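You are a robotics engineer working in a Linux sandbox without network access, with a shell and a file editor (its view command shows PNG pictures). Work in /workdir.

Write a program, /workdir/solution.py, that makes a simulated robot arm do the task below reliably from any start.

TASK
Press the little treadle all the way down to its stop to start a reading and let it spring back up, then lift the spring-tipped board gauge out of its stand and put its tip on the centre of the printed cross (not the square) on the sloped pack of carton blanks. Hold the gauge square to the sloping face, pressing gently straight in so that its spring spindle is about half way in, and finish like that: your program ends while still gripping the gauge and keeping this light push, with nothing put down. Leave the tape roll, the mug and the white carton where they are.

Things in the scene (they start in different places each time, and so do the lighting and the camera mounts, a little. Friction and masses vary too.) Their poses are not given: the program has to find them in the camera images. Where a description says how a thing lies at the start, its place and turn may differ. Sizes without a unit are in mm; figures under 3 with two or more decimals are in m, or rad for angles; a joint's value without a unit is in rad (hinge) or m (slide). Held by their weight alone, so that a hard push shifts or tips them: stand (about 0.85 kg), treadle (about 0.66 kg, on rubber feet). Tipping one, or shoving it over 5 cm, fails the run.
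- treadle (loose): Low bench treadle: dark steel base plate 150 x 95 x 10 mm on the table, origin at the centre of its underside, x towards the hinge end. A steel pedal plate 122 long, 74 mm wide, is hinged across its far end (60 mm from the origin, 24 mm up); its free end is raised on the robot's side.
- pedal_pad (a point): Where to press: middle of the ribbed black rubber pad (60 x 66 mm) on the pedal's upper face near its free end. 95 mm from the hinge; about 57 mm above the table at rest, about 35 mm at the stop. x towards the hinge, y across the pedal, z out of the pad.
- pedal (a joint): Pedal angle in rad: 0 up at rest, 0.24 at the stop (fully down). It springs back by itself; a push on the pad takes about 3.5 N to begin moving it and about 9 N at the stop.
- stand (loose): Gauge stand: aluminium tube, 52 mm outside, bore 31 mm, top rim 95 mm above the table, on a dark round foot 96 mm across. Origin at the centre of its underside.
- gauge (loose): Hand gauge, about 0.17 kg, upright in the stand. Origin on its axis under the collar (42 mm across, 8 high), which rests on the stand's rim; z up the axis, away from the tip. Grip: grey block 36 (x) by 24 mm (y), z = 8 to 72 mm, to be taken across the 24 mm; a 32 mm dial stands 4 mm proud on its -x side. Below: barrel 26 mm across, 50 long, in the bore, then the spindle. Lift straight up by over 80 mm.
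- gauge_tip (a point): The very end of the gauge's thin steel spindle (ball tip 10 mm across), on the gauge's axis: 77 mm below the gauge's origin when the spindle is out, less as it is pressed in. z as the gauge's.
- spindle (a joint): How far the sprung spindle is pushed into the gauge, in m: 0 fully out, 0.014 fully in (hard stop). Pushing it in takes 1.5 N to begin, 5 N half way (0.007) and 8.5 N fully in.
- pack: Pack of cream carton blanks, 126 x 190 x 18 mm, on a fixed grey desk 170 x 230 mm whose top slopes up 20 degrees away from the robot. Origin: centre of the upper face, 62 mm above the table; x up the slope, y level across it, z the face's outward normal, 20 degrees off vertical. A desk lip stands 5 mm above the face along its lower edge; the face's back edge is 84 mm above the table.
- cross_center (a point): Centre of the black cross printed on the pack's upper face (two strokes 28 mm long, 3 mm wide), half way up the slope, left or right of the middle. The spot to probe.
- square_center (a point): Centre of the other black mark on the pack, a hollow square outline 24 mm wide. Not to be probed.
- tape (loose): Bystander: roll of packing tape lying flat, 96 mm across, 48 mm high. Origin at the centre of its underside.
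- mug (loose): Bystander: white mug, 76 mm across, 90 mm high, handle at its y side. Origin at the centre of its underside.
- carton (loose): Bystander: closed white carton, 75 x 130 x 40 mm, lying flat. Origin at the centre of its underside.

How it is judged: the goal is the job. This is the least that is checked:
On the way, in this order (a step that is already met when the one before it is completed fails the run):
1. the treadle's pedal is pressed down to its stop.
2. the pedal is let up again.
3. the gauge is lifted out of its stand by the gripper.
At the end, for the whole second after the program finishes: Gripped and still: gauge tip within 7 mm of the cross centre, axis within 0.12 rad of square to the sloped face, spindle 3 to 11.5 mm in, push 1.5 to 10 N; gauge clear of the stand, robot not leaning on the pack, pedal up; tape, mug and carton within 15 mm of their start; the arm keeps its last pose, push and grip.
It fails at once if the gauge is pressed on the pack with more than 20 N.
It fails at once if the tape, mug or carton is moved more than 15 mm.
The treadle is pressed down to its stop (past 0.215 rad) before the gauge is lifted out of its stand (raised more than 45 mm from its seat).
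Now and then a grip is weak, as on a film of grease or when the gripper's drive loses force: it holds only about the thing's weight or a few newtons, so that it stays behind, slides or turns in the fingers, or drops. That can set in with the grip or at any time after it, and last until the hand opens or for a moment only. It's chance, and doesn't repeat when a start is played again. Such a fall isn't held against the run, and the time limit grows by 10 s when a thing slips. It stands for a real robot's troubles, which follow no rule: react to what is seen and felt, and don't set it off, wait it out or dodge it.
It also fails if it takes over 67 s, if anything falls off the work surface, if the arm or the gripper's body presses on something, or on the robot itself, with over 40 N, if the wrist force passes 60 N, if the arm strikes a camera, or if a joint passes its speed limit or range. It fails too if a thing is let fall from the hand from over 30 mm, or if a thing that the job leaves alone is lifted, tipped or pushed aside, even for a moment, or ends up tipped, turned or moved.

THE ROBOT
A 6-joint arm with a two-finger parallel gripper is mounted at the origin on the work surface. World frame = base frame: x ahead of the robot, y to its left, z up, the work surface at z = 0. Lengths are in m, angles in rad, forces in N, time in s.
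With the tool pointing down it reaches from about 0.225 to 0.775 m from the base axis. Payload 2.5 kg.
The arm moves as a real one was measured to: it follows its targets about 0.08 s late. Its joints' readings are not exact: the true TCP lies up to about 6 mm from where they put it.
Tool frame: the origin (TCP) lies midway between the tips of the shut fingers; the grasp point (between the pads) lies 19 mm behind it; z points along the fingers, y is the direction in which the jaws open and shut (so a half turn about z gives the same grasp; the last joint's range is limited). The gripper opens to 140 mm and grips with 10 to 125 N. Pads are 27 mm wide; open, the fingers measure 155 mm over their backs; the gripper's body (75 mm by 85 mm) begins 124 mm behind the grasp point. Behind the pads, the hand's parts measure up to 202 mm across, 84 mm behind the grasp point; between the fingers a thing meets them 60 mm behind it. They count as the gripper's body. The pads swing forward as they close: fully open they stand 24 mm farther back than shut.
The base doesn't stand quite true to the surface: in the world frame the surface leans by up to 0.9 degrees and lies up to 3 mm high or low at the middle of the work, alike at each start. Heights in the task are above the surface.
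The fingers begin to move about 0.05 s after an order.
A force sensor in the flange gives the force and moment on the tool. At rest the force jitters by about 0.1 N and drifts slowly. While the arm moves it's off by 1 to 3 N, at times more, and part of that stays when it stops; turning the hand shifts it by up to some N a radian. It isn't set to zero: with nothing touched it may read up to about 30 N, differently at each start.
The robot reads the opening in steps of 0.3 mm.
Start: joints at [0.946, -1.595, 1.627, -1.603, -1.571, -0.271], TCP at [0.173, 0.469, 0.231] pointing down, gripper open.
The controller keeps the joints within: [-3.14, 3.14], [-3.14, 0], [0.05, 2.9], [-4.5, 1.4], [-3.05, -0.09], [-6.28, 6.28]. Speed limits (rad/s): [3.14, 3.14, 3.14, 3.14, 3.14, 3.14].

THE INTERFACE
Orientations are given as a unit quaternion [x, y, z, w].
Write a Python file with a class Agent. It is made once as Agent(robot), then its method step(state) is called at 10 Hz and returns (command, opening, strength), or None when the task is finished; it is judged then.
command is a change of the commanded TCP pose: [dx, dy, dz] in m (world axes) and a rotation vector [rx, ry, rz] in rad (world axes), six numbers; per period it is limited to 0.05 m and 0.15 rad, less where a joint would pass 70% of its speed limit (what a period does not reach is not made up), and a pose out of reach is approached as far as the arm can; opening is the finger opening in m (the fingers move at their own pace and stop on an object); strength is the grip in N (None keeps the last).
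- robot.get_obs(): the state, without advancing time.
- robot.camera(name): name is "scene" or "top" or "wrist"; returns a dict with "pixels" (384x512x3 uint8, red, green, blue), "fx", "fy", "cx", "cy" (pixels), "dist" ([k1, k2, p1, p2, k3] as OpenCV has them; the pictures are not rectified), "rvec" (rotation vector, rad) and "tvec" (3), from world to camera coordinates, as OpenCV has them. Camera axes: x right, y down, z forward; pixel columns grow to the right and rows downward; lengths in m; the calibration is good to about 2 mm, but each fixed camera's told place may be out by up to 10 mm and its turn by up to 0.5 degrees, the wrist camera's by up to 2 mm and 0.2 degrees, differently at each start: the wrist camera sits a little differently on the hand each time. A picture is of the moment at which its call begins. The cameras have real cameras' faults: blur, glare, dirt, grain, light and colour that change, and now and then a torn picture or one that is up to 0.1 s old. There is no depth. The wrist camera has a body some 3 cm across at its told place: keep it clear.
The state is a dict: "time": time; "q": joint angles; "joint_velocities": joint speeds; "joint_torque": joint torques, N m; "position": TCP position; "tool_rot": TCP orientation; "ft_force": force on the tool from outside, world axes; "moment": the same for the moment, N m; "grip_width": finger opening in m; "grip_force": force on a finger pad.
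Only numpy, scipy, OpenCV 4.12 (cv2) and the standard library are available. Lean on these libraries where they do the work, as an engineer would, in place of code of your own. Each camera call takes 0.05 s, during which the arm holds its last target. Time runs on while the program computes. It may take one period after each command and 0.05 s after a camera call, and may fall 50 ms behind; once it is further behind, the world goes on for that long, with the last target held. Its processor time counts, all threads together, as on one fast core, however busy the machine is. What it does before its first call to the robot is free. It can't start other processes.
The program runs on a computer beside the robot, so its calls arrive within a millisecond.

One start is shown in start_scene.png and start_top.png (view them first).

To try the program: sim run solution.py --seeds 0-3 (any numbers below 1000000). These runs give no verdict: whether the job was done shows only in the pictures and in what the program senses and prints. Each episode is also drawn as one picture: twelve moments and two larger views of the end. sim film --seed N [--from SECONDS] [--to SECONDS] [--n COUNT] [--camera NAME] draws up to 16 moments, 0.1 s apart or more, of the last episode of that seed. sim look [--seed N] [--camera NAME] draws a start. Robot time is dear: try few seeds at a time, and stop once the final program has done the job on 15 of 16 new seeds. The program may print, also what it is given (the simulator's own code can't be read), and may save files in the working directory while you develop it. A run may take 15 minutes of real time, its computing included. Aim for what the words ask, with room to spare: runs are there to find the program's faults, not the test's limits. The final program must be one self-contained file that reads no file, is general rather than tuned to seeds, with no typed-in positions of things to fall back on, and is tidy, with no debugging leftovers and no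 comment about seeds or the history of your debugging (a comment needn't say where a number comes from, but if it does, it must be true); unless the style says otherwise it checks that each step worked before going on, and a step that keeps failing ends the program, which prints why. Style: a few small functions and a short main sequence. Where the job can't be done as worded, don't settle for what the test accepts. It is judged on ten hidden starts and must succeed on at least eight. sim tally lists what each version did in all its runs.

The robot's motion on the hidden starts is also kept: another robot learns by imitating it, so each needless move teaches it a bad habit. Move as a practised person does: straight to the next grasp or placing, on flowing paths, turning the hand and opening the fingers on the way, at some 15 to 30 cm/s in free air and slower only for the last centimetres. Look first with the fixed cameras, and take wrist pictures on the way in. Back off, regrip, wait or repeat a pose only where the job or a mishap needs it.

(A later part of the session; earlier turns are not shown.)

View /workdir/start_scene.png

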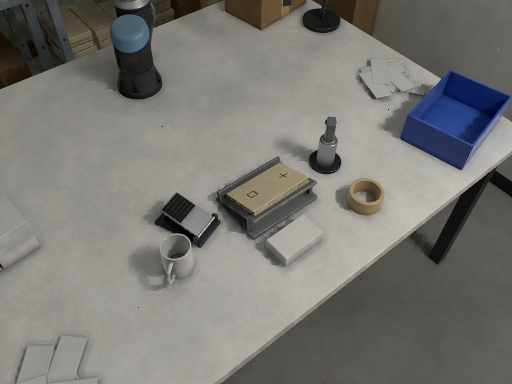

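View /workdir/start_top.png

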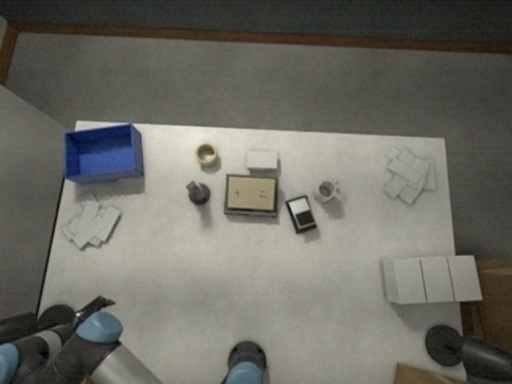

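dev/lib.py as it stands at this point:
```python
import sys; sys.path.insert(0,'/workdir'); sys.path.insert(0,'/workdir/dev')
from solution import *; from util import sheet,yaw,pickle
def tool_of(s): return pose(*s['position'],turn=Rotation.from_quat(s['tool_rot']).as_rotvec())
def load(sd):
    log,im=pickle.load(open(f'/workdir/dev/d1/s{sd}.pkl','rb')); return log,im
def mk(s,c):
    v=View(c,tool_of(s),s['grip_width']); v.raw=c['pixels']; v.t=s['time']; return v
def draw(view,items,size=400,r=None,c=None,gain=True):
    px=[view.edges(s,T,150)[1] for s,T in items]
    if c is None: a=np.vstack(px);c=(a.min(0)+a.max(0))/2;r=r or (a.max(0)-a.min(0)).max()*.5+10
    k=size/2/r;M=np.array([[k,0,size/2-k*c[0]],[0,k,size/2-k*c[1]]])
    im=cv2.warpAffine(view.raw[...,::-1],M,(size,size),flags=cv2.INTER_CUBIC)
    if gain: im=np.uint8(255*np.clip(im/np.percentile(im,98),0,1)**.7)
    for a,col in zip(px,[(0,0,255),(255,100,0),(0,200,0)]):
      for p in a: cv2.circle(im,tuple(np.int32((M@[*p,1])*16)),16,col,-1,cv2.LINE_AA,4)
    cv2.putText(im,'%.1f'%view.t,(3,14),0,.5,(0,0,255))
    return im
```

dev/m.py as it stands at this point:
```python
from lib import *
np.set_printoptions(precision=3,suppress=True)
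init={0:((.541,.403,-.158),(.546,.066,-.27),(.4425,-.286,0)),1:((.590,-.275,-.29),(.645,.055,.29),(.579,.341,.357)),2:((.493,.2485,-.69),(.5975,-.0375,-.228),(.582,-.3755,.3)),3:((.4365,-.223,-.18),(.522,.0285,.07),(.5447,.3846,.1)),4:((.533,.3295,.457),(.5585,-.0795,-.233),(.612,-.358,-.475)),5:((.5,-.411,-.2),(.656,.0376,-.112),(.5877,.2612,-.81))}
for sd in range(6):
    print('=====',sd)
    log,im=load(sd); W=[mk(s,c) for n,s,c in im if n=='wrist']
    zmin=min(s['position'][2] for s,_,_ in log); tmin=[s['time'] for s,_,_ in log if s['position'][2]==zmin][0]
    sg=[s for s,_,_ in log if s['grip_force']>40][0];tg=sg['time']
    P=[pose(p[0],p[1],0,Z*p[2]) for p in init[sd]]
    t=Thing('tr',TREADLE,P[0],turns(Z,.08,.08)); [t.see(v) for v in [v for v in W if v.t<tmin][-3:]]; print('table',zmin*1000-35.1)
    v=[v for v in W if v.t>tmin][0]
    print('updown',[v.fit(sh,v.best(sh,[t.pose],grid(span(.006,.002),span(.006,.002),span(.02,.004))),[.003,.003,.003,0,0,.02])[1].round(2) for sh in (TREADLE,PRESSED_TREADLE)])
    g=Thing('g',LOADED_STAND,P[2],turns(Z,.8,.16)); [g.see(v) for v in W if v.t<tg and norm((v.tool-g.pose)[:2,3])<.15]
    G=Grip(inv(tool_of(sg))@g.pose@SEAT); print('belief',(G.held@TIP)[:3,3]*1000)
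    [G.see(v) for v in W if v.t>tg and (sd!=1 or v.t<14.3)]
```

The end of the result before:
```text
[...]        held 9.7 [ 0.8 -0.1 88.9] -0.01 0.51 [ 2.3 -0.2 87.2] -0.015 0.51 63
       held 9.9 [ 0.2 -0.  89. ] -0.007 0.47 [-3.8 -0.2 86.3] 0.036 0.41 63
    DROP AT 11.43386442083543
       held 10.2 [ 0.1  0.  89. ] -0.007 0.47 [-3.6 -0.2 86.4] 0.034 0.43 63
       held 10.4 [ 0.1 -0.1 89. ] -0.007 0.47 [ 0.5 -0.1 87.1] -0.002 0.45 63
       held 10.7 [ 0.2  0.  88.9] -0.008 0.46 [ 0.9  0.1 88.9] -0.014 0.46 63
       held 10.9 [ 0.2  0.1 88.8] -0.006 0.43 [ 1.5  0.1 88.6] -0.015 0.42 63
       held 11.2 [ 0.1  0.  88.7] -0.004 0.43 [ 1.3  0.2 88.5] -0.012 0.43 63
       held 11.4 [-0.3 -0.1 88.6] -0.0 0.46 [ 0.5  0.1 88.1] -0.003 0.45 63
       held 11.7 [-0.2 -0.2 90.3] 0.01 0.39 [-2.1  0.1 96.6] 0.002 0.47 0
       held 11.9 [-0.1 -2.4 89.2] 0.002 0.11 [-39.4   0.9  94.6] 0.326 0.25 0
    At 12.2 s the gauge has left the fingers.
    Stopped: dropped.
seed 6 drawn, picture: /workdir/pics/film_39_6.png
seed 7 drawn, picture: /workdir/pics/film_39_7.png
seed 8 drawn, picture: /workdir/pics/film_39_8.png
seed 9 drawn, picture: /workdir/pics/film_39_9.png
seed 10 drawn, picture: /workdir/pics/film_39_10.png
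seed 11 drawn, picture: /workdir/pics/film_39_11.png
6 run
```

```bash
cd /workdir; cat > dev/m.py <<'E'
from lib import *
ims=[]
for sd in range(6,12):
    log,im=load(sd)
    w=[c for n,s,c in im if n=='wrist'][-1]['pixels'][20:270,100:412,::-1]; s=im[-1][2]['pixels'][80:280,90:340,::-1]
    g=lambda a:np.uint8(255*np.clip(cv2.resize(a,(500,400),interpolation=cv2.INTER_CUBIC)/np.percentile(a,99),0,1)**.8)
    ims+=[g(w),g(s)]
sheet(ims,4,'dev/a.png')
E
python3 dev/m.py
```

View /workdir/dev/a.png

View /workdir/pics/film_39_10.png

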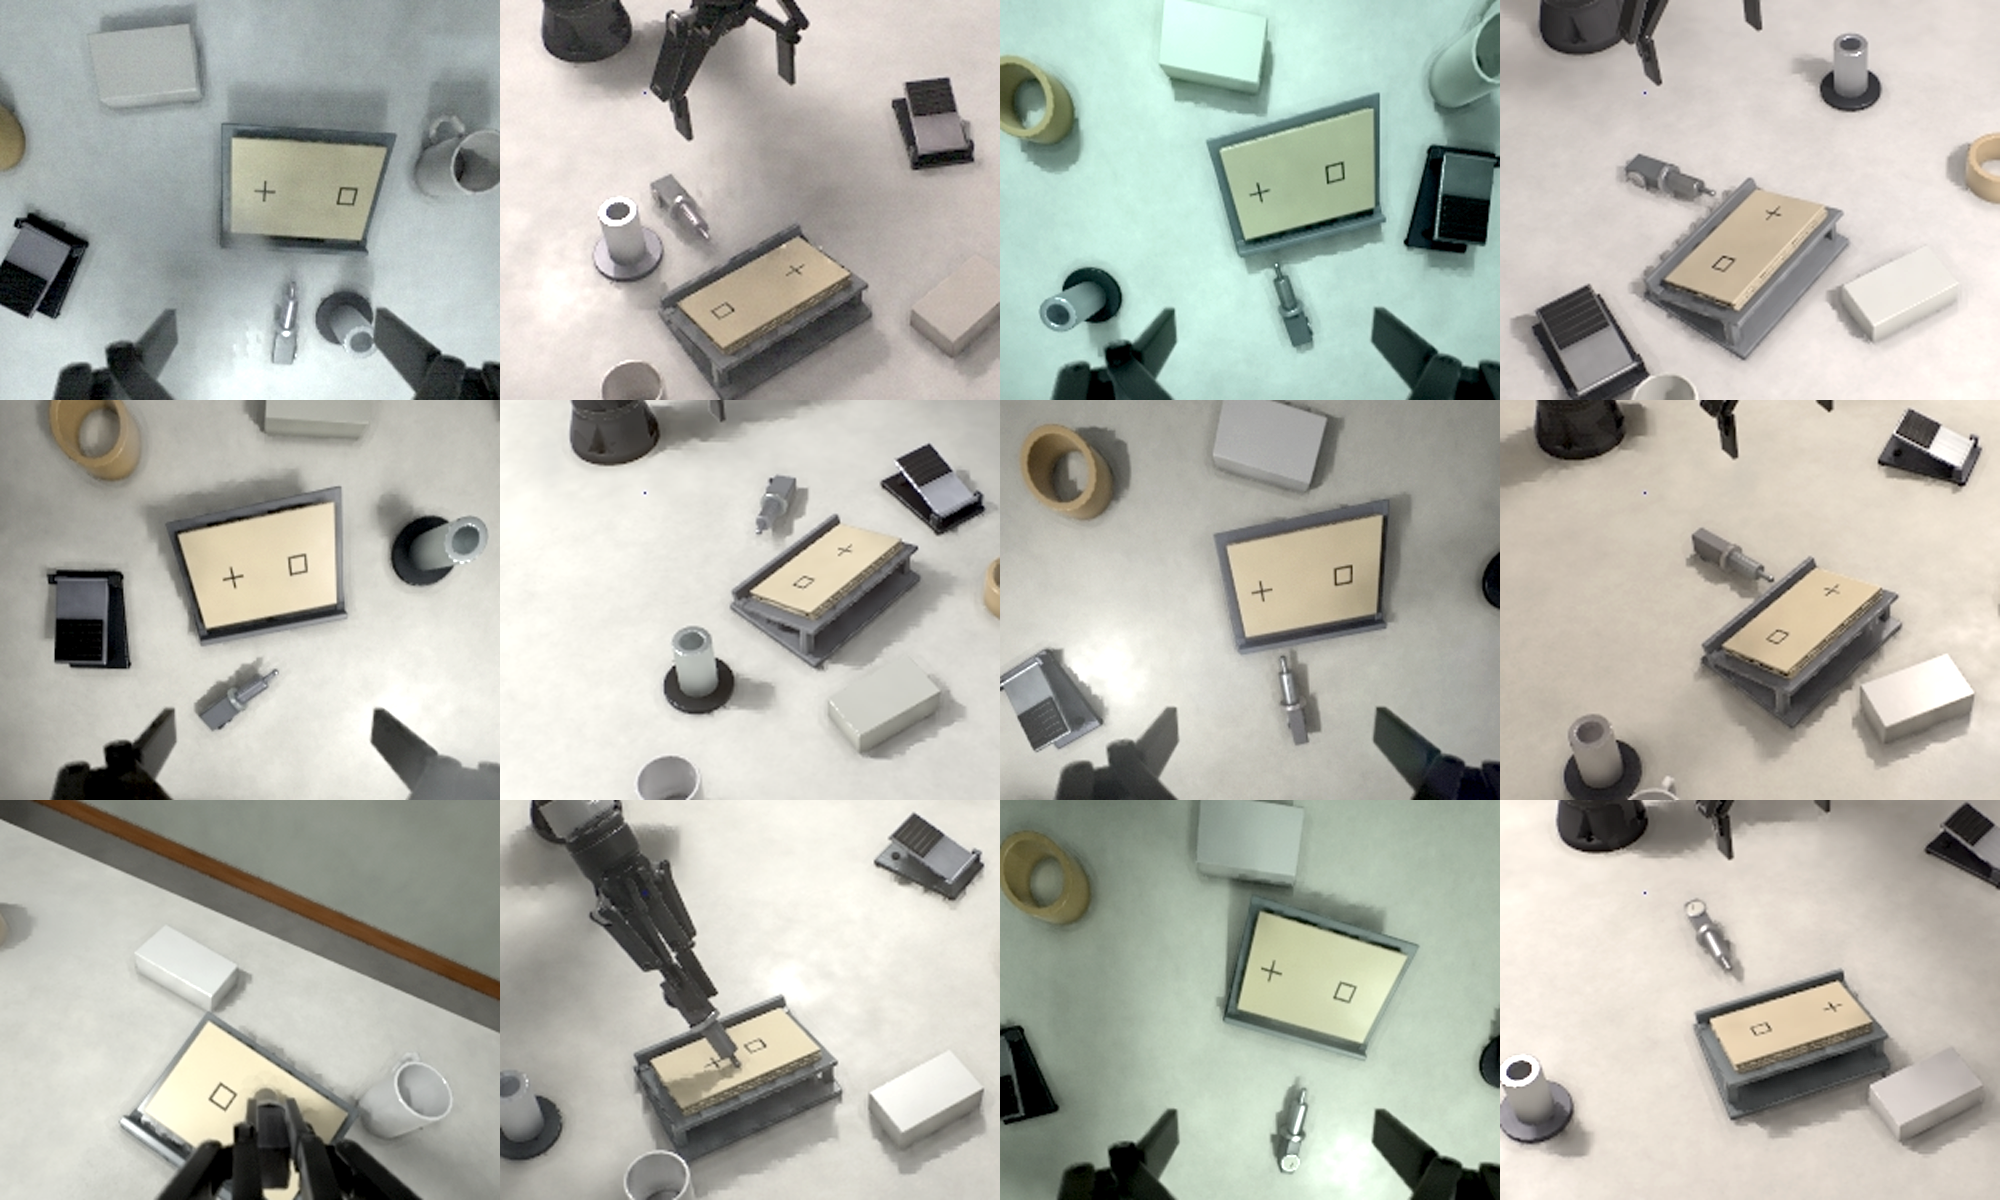

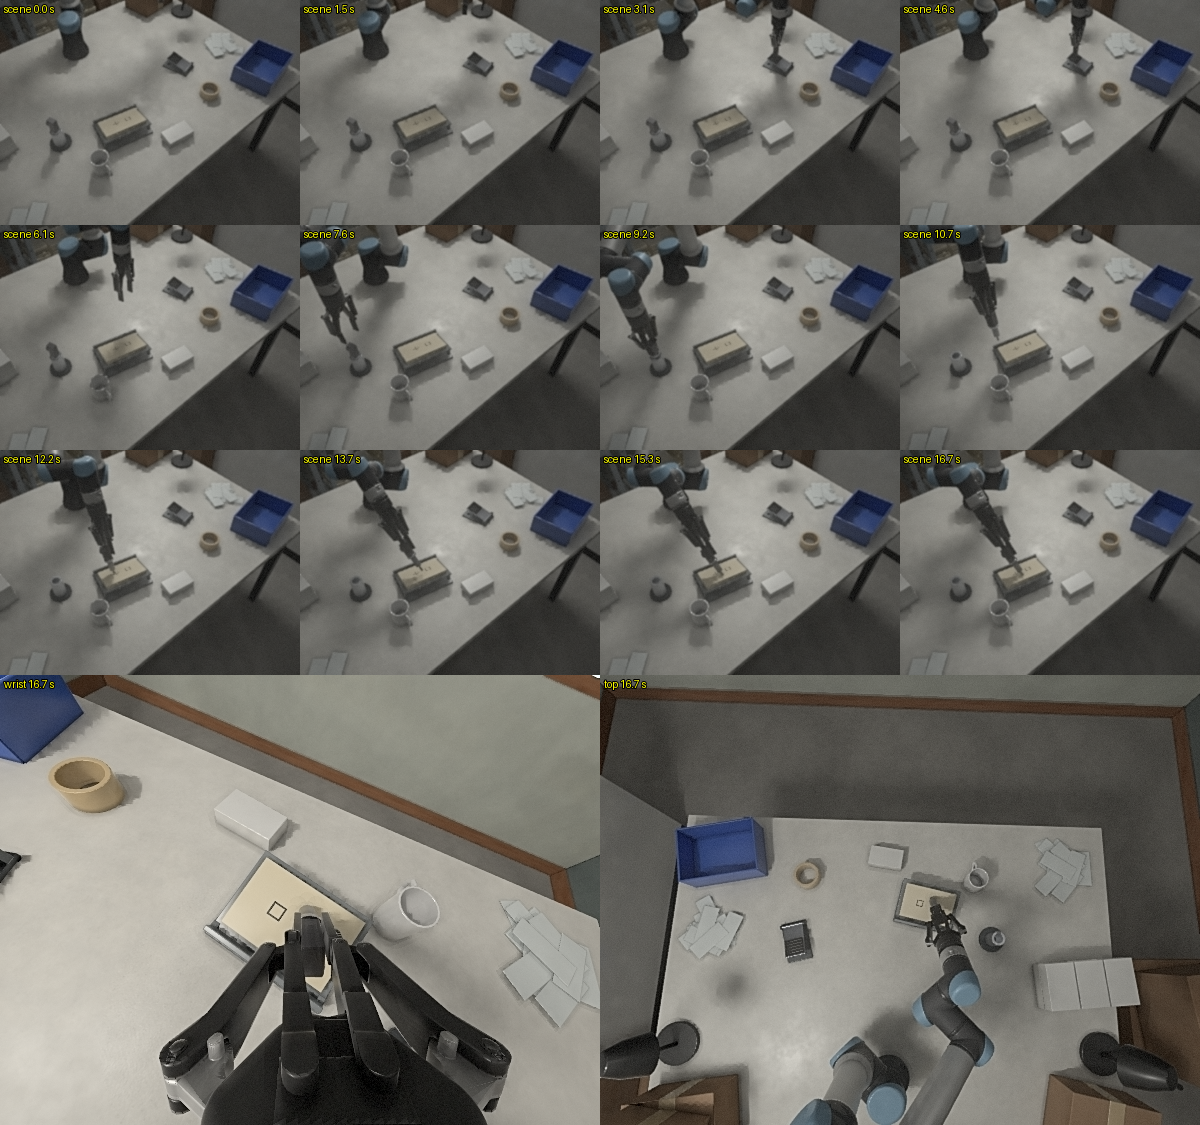

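```bash
cd /workdir; cat > dev/m.py <<'E'
from lib import *
np.set_printoptions(precision=3,suppress=True)
ims=[]
for sd in (2,3,4,5,10):
    log,im=load(sd)
    top,sc=mk(*im[0][1:]),mk(*im[1][1:])
    T=search(DESK,(top,sc),turns(Z,.6,.1))[0]
    P=Pack(T); import io,contextlib
    with contextlib.redirect_stdout(io.StringIO()):
        for n,s,c in im:
            if n=='wrist' and norm(s['position'][:2]-T[:2,3])<.17: P.see(mk(s,c))
    w=mk(*[x for x in im if x[0]=='wrist'][-1][1:]); v=mk(*im[-1][1:])
    D=sc.best(DESK,[P.pose],NEARBY); D,q=sc.fit(DESK,D,[.01,.01,0,0,0,0]); off=(D-P.pose)[:3,3]; print(sd,off*1000,q)
    v.from_world=v.from_world@pose(*off)
    held=pose(z=-.028)@DOWN
    G=v.tool@held
    ims+=[draw(w,[(GAUGE,G)],400,45,(272,215)),draw(v,[(GAUGE,G),(PACK_FACE,P.pose)],400,40,v.project(np.array([[0,0,-.07]]),G)[0]),draw(v,[],400,40,v.project(np.array([[0,0,-.07]]),G)[0])]
sheet(ims,3,'dev/a.png')
E
python3 dev/m.py
```

View /workdir/dev/a.png

```text
2 [-3.151 11.005  0.   ] 0.44114068375482796
3 [ 1.276 -5.081 -0.   ] 0.45858393094795286
4 [-17.247   4.324   0.   ] 0.4933893938179587
5 [-6.285 -6.037  0.   ] 0.5638360455173106
10 [ 2.714 12.334  0.   ] 0.5150075973580613
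```

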